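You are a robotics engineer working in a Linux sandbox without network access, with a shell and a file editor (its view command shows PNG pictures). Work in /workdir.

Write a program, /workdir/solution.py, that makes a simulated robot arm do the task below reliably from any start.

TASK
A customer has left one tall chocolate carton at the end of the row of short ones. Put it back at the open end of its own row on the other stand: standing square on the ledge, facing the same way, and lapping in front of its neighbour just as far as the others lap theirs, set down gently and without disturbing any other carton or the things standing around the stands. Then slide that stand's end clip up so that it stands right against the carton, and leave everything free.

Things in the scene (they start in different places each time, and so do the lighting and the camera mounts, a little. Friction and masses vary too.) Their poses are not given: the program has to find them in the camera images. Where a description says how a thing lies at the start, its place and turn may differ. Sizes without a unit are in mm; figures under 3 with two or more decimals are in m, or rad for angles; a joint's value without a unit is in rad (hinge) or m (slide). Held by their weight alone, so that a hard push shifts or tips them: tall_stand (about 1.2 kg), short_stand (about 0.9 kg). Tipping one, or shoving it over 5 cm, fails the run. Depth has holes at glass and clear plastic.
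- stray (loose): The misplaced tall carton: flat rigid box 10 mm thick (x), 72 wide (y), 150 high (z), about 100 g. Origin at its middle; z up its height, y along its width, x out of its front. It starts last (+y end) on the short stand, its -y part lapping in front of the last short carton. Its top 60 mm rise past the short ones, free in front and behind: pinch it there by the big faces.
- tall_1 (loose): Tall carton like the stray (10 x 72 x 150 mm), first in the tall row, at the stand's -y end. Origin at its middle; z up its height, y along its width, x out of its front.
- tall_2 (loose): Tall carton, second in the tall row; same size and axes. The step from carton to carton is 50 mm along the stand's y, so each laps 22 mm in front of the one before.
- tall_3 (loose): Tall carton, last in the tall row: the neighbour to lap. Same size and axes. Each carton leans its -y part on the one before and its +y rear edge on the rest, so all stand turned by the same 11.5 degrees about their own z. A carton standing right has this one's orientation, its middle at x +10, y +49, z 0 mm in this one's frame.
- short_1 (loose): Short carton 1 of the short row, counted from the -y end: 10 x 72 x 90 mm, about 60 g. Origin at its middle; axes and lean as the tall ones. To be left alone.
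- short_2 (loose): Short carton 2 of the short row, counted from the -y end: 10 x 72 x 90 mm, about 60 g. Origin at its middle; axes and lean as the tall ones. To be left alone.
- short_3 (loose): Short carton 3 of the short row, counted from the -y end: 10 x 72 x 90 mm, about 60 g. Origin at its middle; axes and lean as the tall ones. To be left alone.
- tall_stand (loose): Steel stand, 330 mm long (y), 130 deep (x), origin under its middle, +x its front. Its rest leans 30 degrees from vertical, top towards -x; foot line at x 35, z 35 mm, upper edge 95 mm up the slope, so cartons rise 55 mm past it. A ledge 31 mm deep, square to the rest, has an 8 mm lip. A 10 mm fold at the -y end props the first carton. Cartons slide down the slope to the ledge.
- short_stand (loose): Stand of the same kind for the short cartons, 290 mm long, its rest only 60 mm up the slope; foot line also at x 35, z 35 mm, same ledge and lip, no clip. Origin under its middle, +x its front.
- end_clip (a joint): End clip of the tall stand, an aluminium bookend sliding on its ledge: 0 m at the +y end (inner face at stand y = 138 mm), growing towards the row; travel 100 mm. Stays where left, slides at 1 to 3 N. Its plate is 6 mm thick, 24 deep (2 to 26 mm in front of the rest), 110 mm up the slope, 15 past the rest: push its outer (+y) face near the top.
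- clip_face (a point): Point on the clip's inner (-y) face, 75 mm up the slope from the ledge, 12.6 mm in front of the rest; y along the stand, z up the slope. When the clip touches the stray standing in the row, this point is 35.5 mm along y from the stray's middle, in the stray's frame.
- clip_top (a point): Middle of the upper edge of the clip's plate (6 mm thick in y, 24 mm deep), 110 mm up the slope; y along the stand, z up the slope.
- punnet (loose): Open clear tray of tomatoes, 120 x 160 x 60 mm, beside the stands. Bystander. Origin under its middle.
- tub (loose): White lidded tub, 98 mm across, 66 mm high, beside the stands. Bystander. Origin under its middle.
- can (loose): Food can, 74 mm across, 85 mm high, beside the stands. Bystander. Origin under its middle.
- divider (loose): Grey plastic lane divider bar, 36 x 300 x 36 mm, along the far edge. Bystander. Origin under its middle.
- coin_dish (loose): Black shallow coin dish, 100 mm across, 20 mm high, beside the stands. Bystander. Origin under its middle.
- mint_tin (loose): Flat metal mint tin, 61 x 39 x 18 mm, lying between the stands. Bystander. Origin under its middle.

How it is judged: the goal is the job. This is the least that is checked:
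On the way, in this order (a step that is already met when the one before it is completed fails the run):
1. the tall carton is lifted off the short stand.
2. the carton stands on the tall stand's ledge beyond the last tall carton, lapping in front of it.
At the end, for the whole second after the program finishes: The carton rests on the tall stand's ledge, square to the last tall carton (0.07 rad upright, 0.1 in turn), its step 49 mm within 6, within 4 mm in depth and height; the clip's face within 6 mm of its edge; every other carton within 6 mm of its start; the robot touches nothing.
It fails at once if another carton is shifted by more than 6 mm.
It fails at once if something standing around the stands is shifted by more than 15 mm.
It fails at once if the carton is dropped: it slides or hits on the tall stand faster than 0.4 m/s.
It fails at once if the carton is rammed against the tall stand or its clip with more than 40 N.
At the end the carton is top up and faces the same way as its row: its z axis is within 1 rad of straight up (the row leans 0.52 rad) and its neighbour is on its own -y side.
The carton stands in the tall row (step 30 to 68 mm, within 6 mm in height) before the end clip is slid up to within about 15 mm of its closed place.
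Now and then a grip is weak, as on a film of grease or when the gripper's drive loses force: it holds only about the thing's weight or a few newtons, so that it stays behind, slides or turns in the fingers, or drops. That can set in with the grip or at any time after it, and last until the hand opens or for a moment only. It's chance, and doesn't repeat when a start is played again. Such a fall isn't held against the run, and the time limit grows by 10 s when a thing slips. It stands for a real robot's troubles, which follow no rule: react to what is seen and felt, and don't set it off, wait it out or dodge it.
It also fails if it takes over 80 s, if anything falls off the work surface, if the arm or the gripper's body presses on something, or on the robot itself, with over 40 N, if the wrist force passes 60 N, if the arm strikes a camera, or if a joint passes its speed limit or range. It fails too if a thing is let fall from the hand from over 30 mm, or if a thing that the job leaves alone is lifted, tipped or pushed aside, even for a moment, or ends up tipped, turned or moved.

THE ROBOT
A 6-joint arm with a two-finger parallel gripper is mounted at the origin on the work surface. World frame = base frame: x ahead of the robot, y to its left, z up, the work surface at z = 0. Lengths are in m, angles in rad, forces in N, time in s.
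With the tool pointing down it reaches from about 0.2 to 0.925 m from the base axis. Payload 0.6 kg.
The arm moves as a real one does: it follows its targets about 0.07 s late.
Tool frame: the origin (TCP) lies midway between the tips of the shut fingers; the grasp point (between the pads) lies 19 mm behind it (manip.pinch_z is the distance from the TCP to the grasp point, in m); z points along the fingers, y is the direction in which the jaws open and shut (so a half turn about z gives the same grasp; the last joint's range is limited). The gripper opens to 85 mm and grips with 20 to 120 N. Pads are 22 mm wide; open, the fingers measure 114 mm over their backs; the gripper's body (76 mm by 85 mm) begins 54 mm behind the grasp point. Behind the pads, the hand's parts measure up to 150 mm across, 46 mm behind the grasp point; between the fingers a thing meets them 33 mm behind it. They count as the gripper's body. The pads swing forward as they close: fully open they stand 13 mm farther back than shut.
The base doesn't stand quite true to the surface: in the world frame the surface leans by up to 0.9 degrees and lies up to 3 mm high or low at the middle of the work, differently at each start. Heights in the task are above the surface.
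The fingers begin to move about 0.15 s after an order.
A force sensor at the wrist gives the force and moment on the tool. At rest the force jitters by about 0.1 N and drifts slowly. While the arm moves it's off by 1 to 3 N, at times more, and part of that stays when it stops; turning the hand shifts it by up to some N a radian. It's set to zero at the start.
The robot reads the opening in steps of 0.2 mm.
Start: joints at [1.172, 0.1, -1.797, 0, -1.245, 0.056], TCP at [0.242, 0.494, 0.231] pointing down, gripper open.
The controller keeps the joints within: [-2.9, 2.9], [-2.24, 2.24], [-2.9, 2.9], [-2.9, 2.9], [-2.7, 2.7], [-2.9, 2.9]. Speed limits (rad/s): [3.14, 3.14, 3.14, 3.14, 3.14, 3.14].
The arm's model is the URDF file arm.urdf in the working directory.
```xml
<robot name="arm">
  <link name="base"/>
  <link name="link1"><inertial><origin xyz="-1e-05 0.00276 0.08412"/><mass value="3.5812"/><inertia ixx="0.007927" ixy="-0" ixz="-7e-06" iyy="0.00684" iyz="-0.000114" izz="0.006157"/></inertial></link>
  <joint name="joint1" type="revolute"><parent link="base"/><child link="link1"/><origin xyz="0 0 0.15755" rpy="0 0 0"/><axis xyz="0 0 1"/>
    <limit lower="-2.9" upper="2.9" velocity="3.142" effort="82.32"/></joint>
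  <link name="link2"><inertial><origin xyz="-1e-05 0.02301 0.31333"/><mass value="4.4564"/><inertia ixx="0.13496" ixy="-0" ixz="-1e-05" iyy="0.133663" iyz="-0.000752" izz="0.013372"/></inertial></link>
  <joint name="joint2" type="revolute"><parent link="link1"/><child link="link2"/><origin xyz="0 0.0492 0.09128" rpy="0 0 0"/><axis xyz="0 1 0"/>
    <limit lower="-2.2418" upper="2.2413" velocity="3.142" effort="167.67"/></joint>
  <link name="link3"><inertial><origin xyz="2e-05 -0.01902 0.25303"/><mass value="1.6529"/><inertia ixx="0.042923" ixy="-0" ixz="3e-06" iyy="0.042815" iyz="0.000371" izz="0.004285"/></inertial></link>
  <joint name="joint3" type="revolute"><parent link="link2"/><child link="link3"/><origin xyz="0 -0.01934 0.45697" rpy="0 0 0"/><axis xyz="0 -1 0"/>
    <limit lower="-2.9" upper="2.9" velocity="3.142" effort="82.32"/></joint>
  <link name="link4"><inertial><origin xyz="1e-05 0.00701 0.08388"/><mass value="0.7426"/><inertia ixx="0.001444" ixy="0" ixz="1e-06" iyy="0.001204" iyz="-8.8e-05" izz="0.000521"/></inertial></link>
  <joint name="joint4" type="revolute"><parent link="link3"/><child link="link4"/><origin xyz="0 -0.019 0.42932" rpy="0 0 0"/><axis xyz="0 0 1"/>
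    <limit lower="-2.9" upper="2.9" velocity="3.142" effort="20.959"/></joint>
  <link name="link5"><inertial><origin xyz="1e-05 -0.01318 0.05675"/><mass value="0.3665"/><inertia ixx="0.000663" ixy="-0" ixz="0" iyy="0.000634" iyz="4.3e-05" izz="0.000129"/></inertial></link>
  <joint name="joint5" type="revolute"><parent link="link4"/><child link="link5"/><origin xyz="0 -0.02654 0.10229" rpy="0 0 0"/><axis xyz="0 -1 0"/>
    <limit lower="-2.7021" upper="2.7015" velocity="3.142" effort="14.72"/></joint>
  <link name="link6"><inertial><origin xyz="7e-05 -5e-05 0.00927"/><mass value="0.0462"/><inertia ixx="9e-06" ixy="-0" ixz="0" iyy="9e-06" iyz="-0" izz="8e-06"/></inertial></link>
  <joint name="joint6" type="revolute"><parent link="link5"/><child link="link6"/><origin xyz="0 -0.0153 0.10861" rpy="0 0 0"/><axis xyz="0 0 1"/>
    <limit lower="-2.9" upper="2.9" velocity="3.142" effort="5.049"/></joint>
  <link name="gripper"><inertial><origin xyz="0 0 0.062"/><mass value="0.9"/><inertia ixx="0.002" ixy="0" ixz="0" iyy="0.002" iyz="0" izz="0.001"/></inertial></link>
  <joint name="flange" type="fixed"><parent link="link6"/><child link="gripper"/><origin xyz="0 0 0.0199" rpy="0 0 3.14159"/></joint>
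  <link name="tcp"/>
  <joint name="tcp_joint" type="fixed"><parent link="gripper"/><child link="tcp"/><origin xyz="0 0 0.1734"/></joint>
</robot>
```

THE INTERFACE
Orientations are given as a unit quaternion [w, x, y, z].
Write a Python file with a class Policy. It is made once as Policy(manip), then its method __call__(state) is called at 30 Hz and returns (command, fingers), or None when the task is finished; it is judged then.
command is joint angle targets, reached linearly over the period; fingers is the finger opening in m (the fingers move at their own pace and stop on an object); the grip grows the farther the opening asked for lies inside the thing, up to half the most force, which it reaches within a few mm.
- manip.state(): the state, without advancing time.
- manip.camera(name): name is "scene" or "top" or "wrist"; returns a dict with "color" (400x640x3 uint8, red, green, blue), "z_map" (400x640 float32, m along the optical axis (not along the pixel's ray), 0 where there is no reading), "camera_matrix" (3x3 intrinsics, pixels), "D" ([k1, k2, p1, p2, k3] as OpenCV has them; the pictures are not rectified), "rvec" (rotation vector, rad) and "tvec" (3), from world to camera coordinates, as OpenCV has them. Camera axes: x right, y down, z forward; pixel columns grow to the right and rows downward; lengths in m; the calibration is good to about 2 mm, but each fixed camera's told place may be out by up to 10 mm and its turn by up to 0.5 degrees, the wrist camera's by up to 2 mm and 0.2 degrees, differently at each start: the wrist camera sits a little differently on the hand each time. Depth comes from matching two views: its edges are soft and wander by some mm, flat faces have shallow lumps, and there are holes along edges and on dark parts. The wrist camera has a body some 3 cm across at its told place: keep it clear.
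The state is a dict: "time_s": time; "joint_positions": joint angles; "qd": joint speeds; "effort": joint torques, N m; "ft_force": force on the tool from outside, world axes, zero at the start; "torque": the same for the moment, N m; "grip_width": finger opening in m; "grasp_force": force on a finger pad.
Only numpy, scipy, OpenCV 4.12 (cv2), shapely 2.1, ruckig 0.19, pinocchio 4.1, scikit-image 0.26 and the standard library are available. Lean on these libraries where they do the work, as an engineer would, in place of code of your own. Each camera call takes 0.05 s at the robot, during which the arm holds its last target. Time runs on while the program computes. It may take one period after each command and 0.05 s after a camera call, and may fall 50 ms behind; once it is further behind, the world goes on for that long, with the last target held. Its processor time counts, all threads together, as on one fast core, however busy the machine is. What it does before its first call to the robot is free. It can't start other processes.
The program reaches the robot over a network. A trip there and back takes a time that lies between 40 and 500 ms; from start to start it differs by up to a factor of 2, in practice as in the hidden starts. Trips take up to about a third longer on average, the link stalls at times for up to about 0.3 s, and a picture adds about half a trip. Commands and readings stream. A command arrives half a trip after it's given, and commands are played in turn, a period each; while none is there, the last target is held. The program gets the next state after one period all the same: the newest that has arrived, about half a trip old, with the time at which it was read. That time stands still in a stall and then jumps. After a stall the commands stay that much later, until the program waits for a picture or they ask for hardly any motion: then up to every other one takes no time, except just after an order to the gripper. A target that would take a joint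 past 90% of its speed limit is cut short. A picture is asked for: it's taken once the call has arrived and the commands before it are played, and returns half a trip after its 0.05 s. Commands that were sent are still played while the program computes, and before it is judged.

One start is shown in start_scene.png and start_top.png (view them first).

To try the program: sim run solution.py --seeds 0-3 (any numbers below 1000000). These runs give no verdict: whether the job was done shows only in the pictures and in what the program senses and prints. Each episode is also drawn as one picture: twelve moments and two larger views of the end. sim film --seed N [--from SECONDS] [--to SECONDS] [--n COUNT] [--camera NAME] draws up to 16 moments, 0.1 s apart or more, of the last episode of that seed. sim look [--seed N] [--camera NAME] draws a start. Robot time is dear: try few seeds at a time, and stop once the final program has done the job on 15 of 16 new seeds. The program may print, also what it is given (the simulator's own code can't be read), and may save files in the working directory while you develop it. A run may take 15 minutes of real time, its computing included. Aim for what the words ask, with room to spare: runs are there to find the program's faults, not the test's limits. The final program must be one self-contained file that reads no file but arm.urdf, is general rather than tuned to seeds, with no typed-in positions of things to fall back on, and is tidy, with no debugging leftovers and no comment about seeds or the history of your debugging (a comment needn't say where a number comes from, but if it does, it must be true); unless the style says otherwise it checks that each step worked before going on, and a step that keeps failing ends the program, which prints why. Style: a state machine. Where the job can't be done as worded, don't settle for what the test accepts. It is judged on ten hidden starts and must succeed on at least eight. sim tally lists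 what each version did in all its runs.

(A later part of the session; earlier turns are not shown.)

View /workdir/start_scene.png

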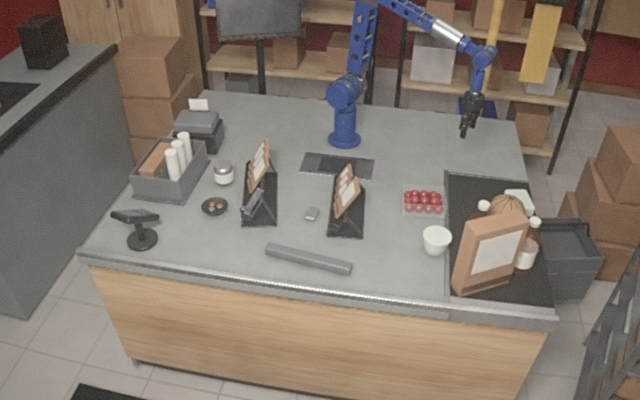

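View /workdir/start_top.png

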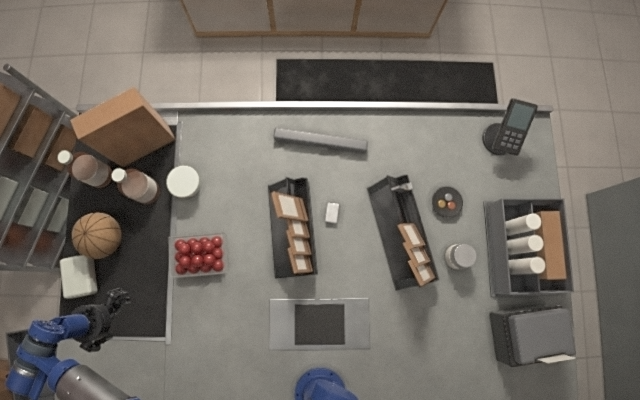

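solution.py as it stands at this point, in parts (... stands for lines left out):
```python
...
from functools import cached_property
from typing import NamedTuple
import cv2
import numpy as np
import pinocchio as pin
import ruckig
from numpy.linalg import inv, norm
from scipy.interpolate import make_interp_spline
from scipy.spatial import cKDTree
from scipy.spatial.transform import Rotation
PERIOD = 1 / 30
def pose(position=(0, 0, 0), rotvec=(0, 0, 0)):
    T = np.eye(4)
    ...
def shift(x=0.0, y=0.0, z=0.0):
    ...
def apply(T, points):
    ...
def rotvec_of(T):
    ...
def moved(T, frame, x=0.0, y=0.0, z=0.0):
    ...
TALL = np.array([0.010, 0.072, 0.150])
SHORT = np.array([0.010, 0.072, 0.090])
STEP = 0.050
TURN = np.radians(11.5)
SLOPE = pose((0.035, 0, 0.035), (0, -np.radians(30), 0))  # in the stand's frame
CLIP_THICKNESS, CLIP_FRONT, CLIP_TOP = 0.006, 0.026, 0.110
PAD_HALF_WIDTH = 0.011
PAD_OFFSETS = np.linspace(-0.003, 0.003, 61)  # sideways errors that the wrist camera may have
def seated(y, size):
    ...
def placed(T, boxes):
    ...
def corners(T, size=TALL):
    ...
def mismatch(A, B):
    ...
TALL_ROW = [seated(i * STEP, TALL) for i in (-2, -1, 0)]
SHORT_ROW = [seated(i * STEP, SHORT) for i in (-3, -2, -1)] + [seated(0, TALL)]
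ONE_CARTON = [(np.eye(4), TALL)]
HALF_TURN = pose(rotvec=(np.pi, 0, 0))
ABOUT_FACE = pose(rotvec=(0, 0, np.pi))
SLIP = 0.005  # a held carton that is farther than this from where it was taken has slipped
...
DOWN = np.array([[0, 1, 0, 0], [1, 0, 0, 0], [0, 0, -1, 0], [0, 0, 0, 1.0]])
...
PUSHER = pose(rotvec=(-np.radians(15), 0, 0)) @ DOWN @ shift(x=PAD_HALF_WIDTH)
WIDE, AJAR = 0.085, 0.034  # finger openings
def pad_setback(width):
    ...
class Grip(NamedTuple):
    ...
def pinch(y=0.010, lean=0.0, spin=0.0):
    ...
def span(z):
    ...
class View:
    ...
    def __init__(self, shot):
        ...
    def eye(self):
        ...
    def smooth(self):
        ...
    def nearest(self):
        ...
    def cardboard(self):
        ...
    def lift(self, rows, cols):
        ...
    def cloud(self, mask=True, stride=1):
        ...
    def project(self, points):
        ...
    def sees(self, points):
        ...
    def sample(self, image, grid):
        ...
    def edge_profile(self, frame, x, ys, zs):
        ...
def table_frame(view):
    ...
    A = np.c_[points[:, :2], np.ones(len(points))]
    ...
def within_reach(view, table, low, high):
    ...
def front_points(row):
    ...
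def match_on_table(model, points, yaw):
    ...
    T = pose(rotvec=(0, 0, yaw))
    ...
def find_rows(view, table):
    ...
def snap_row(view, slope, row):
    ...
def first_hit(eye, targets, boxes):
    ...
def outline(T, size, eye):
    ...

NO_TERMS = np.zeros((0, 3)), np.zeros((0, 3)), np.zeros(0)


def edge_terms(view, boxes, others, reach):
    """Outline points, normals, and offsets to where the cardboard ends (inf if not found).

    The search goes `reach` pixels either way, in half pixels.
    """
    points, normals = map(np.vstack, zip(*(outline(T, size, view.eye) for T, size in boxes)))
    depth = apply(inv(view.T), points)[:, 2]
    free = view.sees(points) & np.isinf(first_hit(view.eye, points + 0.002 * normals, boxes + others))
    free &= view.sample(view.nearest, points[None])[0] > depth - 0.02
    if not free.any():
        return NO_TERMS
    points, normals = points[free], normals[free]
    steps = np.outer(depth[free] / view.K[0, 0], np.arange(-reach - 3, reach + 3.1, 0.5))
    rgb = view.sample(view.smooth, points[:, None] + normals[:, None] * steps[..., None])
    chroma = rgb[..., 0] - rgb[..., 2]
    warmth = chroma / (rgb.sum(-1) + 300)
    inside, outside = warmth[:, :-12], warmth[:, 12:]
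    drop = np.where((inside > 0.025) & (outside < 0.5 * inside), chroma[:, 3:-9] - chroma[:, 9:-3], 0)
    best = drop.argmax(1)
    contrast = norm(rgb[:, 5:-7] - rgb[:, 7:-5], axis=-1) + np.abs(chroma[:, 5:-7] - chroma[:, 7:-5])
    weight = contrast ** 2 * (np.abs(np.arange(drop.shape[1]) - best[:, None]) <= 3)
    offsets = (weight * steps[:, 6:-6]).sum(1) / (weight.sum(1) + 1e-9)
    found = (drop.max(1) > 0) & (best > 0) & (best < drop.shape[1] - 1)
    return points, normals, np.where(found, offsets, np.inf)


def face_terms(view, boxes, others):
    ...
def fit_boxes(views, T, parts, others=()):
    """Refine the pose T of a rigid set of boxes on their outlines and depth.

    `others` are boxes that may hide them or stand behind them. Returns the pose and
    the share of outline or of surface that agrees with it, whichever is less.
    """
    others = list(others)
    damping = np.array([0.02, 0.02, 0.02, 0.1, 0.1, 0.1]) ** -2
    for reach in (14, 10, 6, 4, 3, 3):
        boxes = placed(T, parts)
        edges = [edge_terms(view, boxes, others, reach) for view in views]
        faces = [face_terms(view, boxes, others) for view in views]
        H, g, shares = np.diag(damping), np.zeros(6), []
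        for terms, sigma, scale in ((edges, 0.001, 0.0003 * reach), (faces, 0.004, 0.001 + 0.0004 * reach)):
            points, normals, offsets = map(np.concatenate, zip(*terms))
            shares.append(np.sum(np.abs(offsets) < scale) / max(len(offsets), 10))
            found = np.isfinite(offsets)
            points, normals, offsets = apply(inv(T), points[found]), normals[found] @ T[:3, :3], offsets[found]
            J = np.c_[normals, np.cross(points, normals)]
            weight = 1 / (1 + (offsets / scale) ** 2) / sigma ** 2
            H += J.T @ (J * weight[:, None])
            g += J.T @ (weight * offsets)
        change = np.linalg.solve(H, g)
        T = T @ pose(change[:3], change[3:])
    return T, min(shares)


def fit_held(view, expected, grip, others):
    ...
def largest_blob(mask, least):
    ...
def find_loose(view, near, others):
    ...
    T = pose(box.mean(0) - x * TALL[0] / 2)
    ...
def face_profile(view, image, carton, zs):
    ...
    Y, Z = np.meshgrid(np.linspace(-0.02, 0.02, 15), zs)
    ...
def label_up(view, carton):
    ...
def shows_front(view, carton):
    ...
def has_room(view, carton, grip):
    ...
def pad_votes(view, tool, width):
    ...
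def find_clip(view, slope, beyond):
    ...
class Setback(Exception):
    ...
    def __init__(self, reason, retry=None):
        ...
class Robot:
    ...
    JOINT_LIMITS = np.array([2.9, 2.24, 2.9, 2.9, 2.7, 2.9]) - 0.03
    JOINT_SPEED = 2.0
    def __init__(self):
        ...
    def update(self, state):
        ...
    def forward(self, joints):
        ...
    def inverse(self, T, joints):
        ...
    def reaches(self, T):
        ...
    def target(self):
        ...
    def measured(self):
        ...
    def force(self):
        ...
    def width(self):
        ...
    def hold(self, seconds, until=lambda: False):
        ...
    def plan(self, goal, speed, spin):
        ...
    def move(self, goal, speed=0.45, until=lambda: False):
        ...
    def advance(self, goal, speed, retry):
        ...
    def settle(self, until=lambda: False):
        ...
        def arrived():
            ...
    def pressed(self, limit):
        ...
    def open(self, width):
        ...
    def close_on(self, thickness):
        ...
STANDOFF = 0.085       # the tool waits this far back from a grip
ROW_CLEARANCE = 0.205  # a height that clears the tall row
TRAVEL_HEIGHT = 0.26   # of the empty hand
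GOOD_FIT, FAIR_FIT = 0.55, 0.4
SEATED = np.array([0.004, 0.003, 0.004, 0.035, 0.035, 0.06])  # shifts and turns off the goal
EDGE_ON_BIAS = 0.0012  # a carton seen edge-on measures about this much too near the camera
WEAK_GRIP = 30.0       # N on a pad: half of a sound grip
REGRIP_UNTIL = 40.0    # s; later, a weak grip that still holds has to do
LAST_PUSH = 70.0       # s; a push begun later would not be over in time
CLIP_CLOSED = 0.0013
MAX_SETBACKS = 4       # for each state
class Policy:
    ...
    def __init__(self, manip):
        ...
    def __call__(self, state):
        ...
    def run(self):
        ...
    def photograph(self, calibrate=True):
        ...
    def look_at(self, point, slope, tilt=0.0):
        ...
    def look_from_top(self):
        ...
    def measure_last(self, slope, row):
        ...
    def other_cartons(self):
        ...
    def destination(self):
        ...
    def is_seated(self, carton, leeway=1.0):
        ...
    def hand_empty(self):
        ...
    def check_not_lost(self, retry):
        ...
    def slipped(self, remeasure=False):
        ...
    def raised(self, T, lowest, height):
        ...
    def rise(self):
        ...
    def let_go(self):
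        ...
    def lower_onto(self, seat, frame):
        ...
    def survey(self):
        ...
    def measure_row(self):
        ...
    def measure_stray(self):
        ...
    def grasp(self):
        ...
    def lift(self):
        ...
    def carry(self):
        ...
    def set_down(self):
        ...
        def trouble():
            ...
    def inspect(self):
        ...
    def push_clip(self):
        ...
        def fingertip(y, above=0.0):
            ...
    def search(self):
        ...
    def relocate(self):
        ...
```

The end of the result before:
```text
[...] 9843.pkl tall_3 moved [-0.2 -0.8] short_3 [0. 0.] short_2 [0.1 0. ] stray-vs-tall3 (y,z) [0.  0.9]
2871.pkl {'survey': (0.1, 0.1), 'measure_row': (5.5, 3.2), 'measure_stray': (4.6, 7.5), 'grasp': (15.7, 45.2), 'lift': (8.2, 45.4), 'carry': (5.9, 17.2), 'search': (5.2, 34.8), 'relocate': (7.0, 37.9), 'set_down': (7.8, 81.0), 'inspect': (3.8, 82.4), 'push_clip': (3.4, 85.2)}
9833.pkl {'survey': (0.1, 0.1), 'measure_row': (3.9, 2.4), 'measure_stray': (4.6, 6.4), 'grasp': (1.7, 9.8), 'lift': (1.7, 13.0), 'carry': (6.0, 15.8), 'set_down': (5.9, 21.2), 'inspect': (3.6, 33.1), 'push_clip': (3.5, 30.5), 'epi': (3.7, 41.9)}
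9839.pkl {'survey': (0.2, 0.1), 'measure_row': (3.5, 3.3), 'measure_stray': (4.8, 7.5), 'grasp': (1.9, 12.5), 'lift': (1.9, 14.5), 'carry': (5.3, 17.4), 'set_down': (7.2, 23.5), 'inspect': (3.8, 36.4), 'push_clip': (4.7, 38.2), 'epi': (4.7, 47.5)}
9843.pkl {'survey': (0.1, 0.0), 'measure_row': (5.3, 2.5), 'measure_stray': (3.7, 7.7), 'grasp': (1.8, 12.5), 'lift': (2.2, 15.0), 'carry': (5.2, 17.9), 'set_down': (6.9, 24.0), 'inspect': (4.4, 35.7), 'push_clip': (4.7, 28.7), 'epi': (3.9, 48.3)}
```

```bash
cd /workdir; python3 - <<'E'
s=open('solution.py').read()
def rep(a,b):
    global s
    assert s.count(a)==1,a
    s=s.replace(a,b)
rep('''            points, normals, offsets = apply(inv(T), points[found]), normals[found] @ T[:3, :3], offsets[found]
''','''            points, normals = apply(inv(T), points[found]), normals[found] @ T[:3, :3]
            offsets = offsets[found]
''')
rep('''    warmth = chroma / (rgb.sum(-1) + 300)
''','''    warmth = chroma / (rgb.sum(-1) + 300)  # low in the dark, where the steel mirrors the cartons
''')
rep('''    The search goes `reach` pixels either way, in half pixels.
''','''    The search goes `reach` pixels either way, in half pixels. Colour picks the edge,
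    and the contrast around it then places it finely.
''')
open('solution.py','w').write(s)
E
sim run solution.py --seeds 100-107
```

```text
seed 100: ran (44.4 s, 0.34 s of it while the program computed)
  peaks (forces smoothed over 0.04 s; joint_speed as a share of its limit): {'wrist_N': 5.07, 'joint_speed': 0.52}
  printed:
    Done: the carton stands in its row at a step of 50.1 mm, the clip 0.4 mm from it.
seed 101: ran (58.58 s, 0.63 s of it while the program computed)
  peaks (forces smoothed over 0.04 s; joint_speed as a share of its limit): {'wrist_N': 7.27, 'joint_speed': 0.51}
  printed:
    Setback in lift: the carton slips in the fingers; going on with relocate.
    Done: the carton stands in its row at a step of 49.8 mm, the clip 0.7 mm from it.
seed 102: ran (43.82 s, 0.35 s of it while the program computed)
  peaks (forces smoothed over 0.04 s; joint_speed as a share of its limit): {'wrist_N': 6.45, 'joint_speed': 0.45}
  printed:
    Done: the carton stands in its row at a step of 50.3 mm, the clip 0.5 mm from it.
seed 103: ran (44.21 s, 0.34 s of it while the program computed)
  peaks (forces smoothed over 0.04 s; joint_speed as a share of its limit): {'wrist_N': 6.82, 'joint_speed': 0.51}
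  printed:
    Done: the carton stands in its row at a step of 50.0 mm, the clip 0.4 mm from it.
seed 104: ran (46.48 s, 0.31 s of it while the program computed)
  peaks (forces smoothed over 0.04 s; joint_speed as a share of its limit): {'wrist_N': 7.01, 'joint_speed': 0.53}
  printed:
    Done: the carton stands in its row at a step of 50.6 mm, the clip 0.2 mm from it.
seed 105: ran (47.11 s, 0.53 s of it while the program computed)
  peaks (forces smoothed over 0.04 s; joint_speed as a share of its limit): {'wrist_N': 8.18, 'joint_speed': 0.58}
  printed:
    The carton has slipped in the fingers; allowing for it.
    Done: the carton stands in its row at a step of 49.7 mm, the clip 0.0 mm from it.
seed 106: ran (47.2 s, 0.34 s of it while the program computed)
  peaks (forces smoothed over 0.04 s; joint_speed as a share of its limit): {'wrist_N': 7.67, 'joint_speed': 0.5}
  printed:
    Done: the carton stands in its row at a step of 49.2 mm, the clip 0.7 mm from it.
seed 107: ran (46.74 s, 0.38 s of it while the program computed)
  peaks (forces smoothed over 0.04 s; joint_speed as a share of its limit): {'wrist_N': 7.65, 'joint_speed': 0.59}
  printed:
    Done: the carton stands in its row at a step of 50.2 mm, the clip 0.7 mm from it.
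seed 100 drawn, picture: /workdir/pics/film_38_100.png
seed 101 drawn, picture: /workdir/pics/film_38_101.png
seed 102 drawn, picture: /workdir/pics/film_38_102.png
seed 103 drawn, picture: /workdir/pics/film_38_103.png
seed 104 drawn, picture: /workdir/pics/film_38_104.png
seed 105 drawn, picture: /workdir/pics/film_38_105.png
seed 106 drawn, picture: /workdir/pics/film_38_106.png
seed 107 drawn, picture: /workdir/pics/film_38_107.png
8 run
```

```bash
cd /workdir; sim run solution.py --seeds 108-115; python3 - <<'E'
import cv2,glob,numpy as np
for k,r in enumerate((range(100,108),range(108,116))):
    I=[]
    for s in r:
        im=cv2.imread(sorted(glob.glob(f'pics/film_*_{s}.png'))[-1])[675:];im=cv2.resize(im,None,fx=.78,fy=.78,interpolation=cv2.INTER_AREA);cv2.putText(im,str(s),(10,40),0,.8,(0,0,255),2);I.append(im)
    cv2.imwrite(f'end{k}.png',np.vstack([np.hstack(I[i:i+2]) for i in range(0,8,2)]))
E
```

View /workdir/end0.png

View /workdir/end1.png

```text
seed 108: ran (45.06 s, 0.38 s of it while the program computed)
  peaks (forces smoothed over 0.04 s; joint_speed as a share of its limit): {'wrist_N': 6.0, 'joint_speed': 0.56}
  printed:
    Done: the carton stands in its row at a step of 49.9 mm, the clip 0.4 mm from it.
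seed 109: ran (43.53 s, 0.41 s of it while the program computed)
  peaks (forces smoothed over 0.04 s; joint_speed as a share of its limit): {'wrist_N': 6.99, 'joint_speed': 0.48}
  printed:
    Done: the carton stands in its row at a step of 49.3 mm, the clip 0.7 mm from it.
seed 110: ran (46.03 s, 0.35 s of it while the program computed)
  peaks (forces smoothed over 0.04 s; joint_speed as a share of its limit): {'wrist_N': 7.24, 'joint_speed': 0.56}
  printed:
    Done: the carton stands in its row at a step of 48.9 mm, the clip 0.9 mm from it.
seed 111: ran (57.03 s, 0.57 s of it while the program computed)
  peaks (forces smoothed over 0.04 s; joint_speed as a share of its limit): {'wrist_N': 4.61, 'joint_speed': 0.49}
  printed:
    Setback in lift: the carton slips in the fingers; going on with relocate.
    Done: the carton stands in its row at a step of 49.4 mm, the clip 0.0 mm from it.
seed 112: ran (44.3 s, 0.37 s of it while the program computed)
  peaks (forces smoothed over 0.04 s; joint_speed as a share of its limit): {'wrist_N': 4.83, 'joint_speed': 0.46}
  printed:
    Done: the carton stands in its row at a step of 50.5 mm, the clip 0.4 mm from it.
seed 113: ran (44.75 s, 0.33 s of it while the program computed)
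  peaks (forces smoothed over 0.04 s; joint_speed as a share of its limit): {'wrist_N': 3.32, 'joint_speed': 0.49}
  printed:
    Done: the carton stands in its row at a step of 50.2 mm, the clip 0.9 mm from it.
seed 114: ran (43.65 s, 0.36 s of it while the program computed)
  peaks (forces smoothed over 0.04 s; joint_speed as a share of its limit): {'wrist_N': 7.49, 'joint_speed': 0.52}
  printed:
    Done: the carton stands in its row at a step of 49.9 mm, the clip 0.2 mm from it.
seed 115: ran (67.03 s, 0.62 s of it while the program computed)
  peaks (forces smoothed over 0.04 s; joint_speed as a share of its limit): {'wrist_N': 7.18, 'joint_speed': 0.51}
  printed:
    Setback in lift: the grip is weak; going on with relocate.
    Setback in lift: the carton slips in the fingers; going on with relocate.
    Done: the carton stands in its row at a step of 49.3 mm, the clip 0.3 mm from it.
seed 108 drawn, picture: /workdir/pics/film_46_108.png
seed 109 drawn, picture: /workdir/pics/film_46_109.png
seed 110 drawn, picture: /workdir/pics/film_46_110.png
seed 111 drawn, picture: /workdir/pics/film_46_111.png
seed 112 drawn, picture: /workdir/pics/film_46_112.png
seed 113 drawn, picture: /workdir/pics/film_46_113.png
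seed 114 drawn, picture: /workdir/pics/film_46_114.png
seed 115 drawn, picture: /workdir/pics/film_46_115.png
8 run
```

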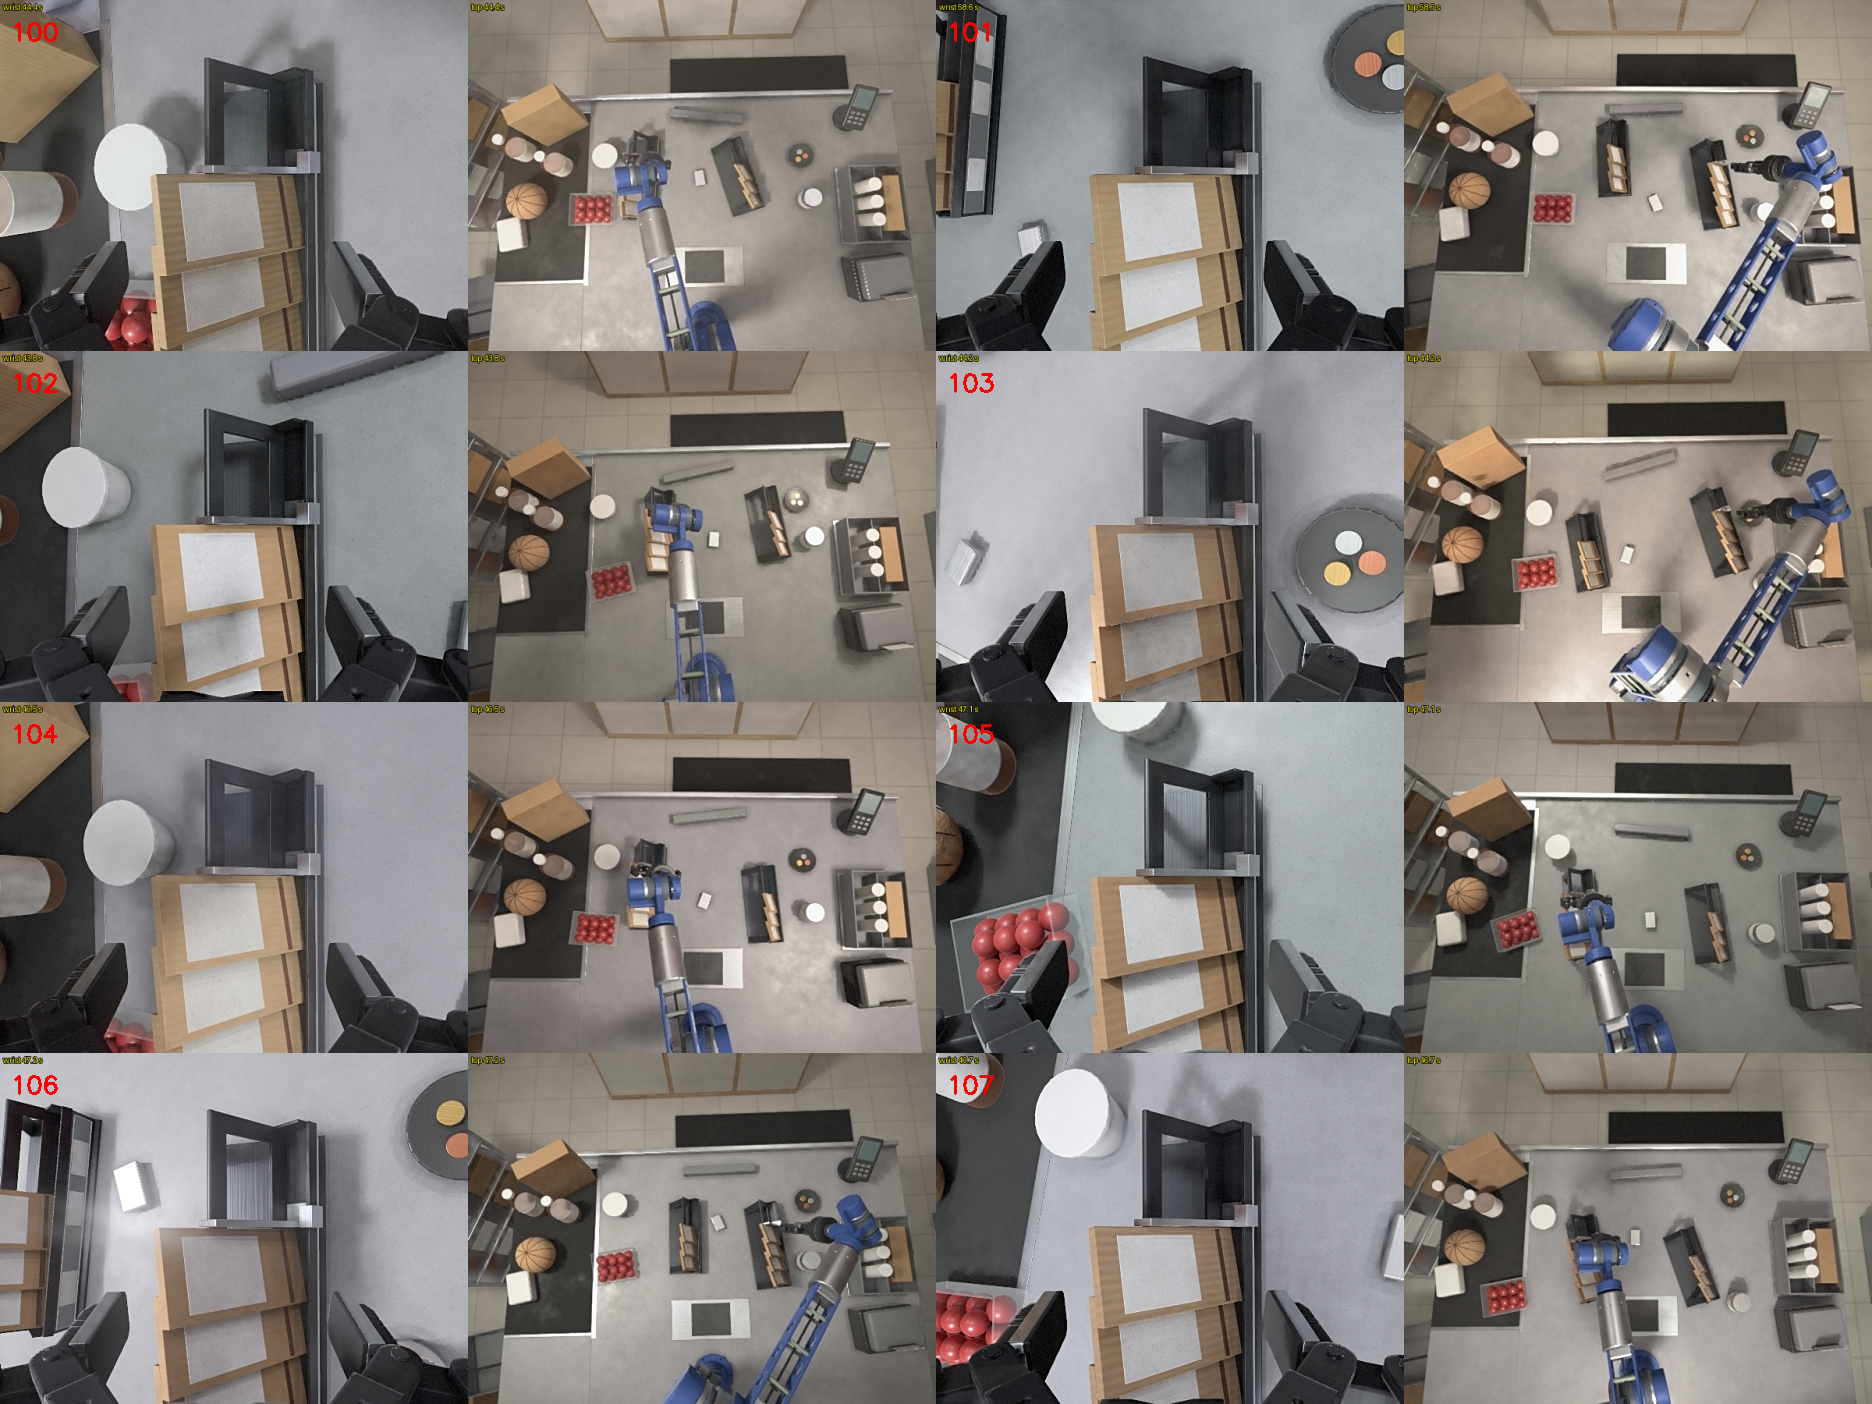

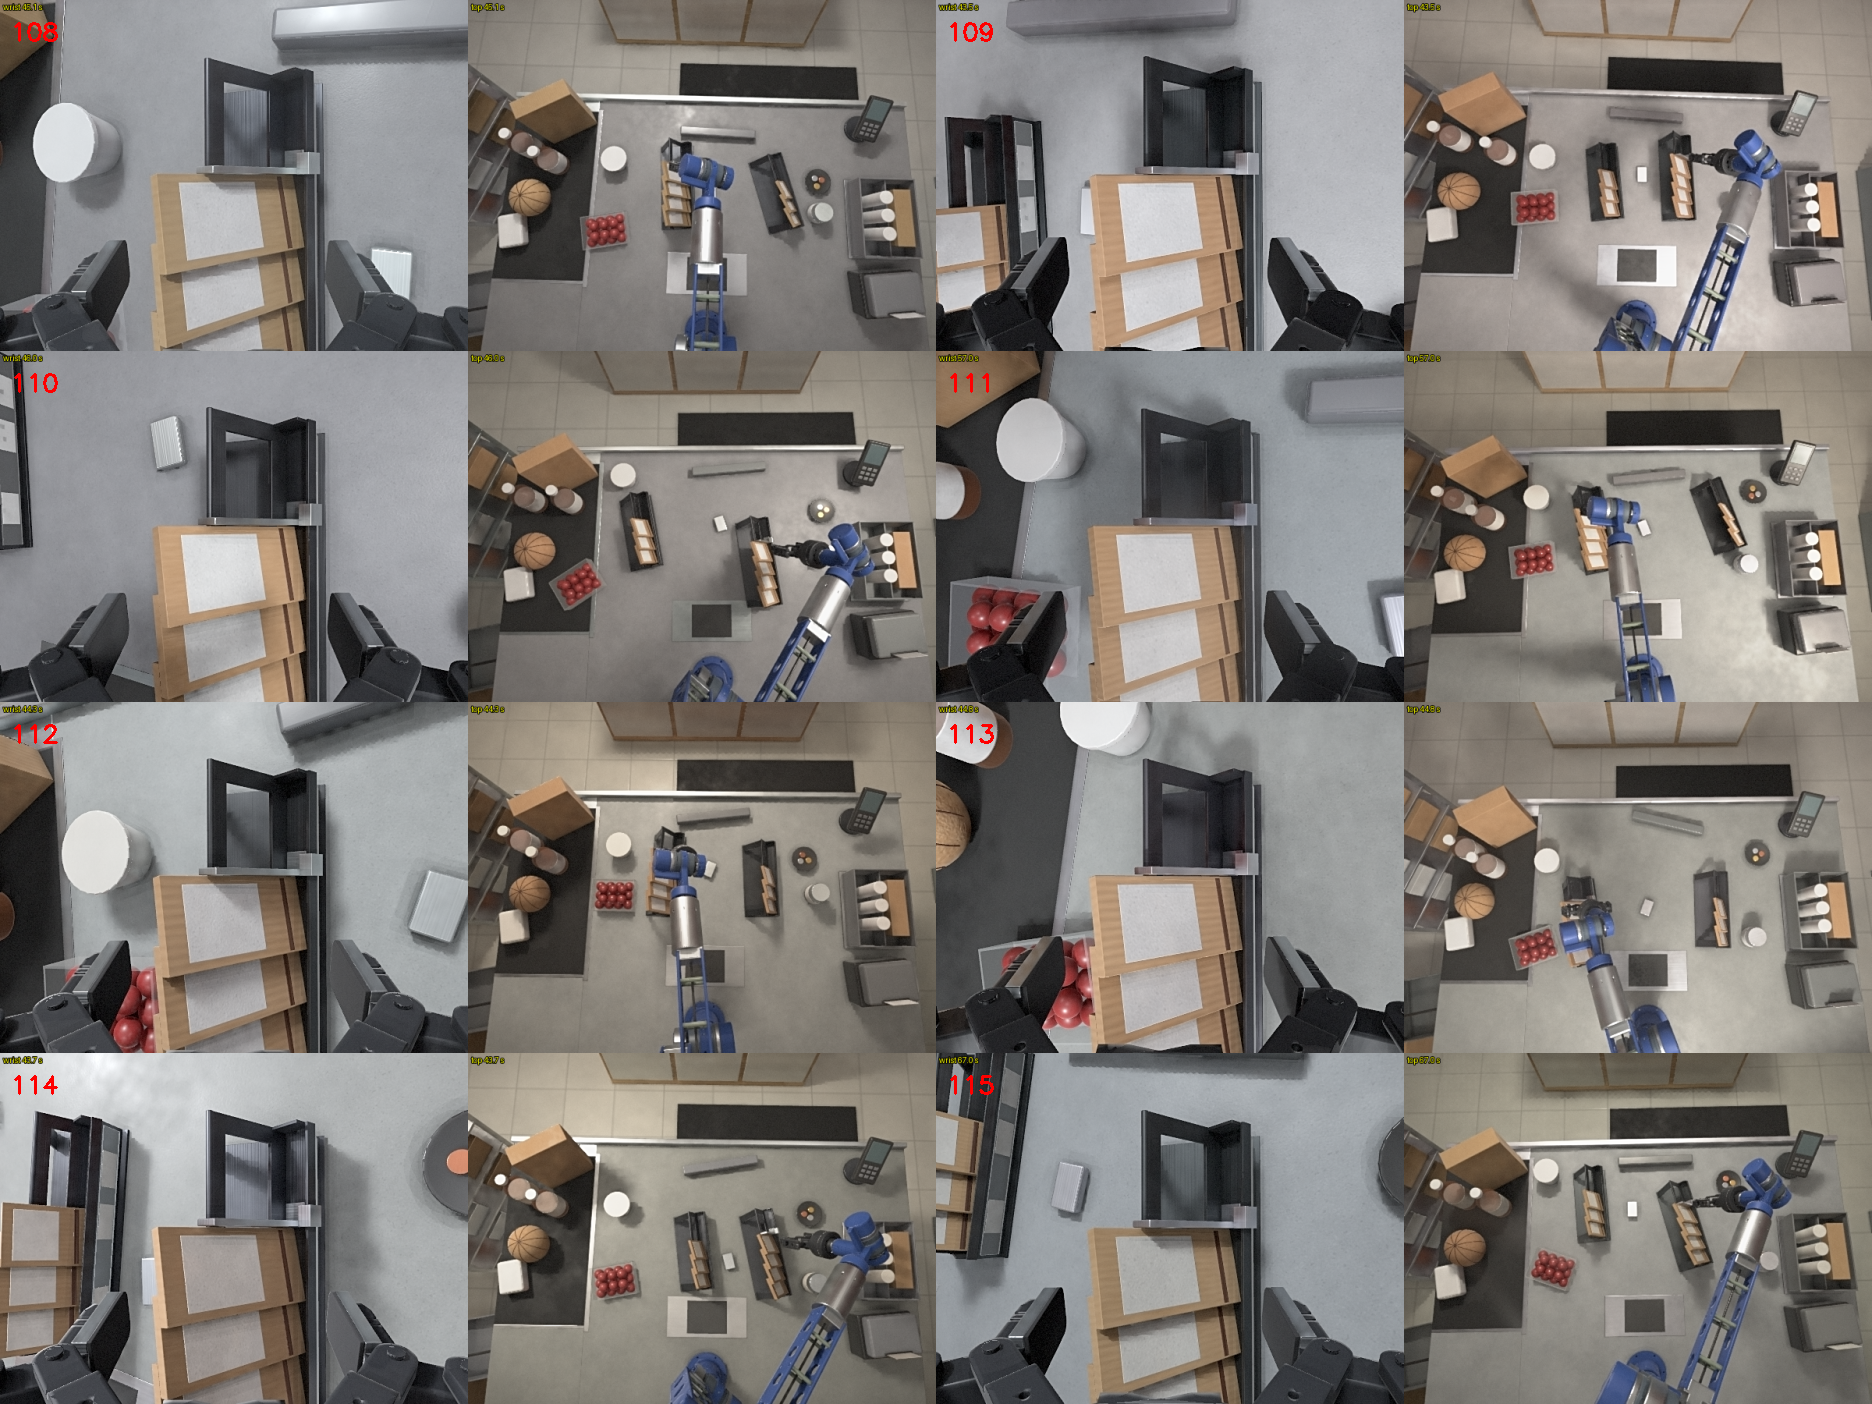

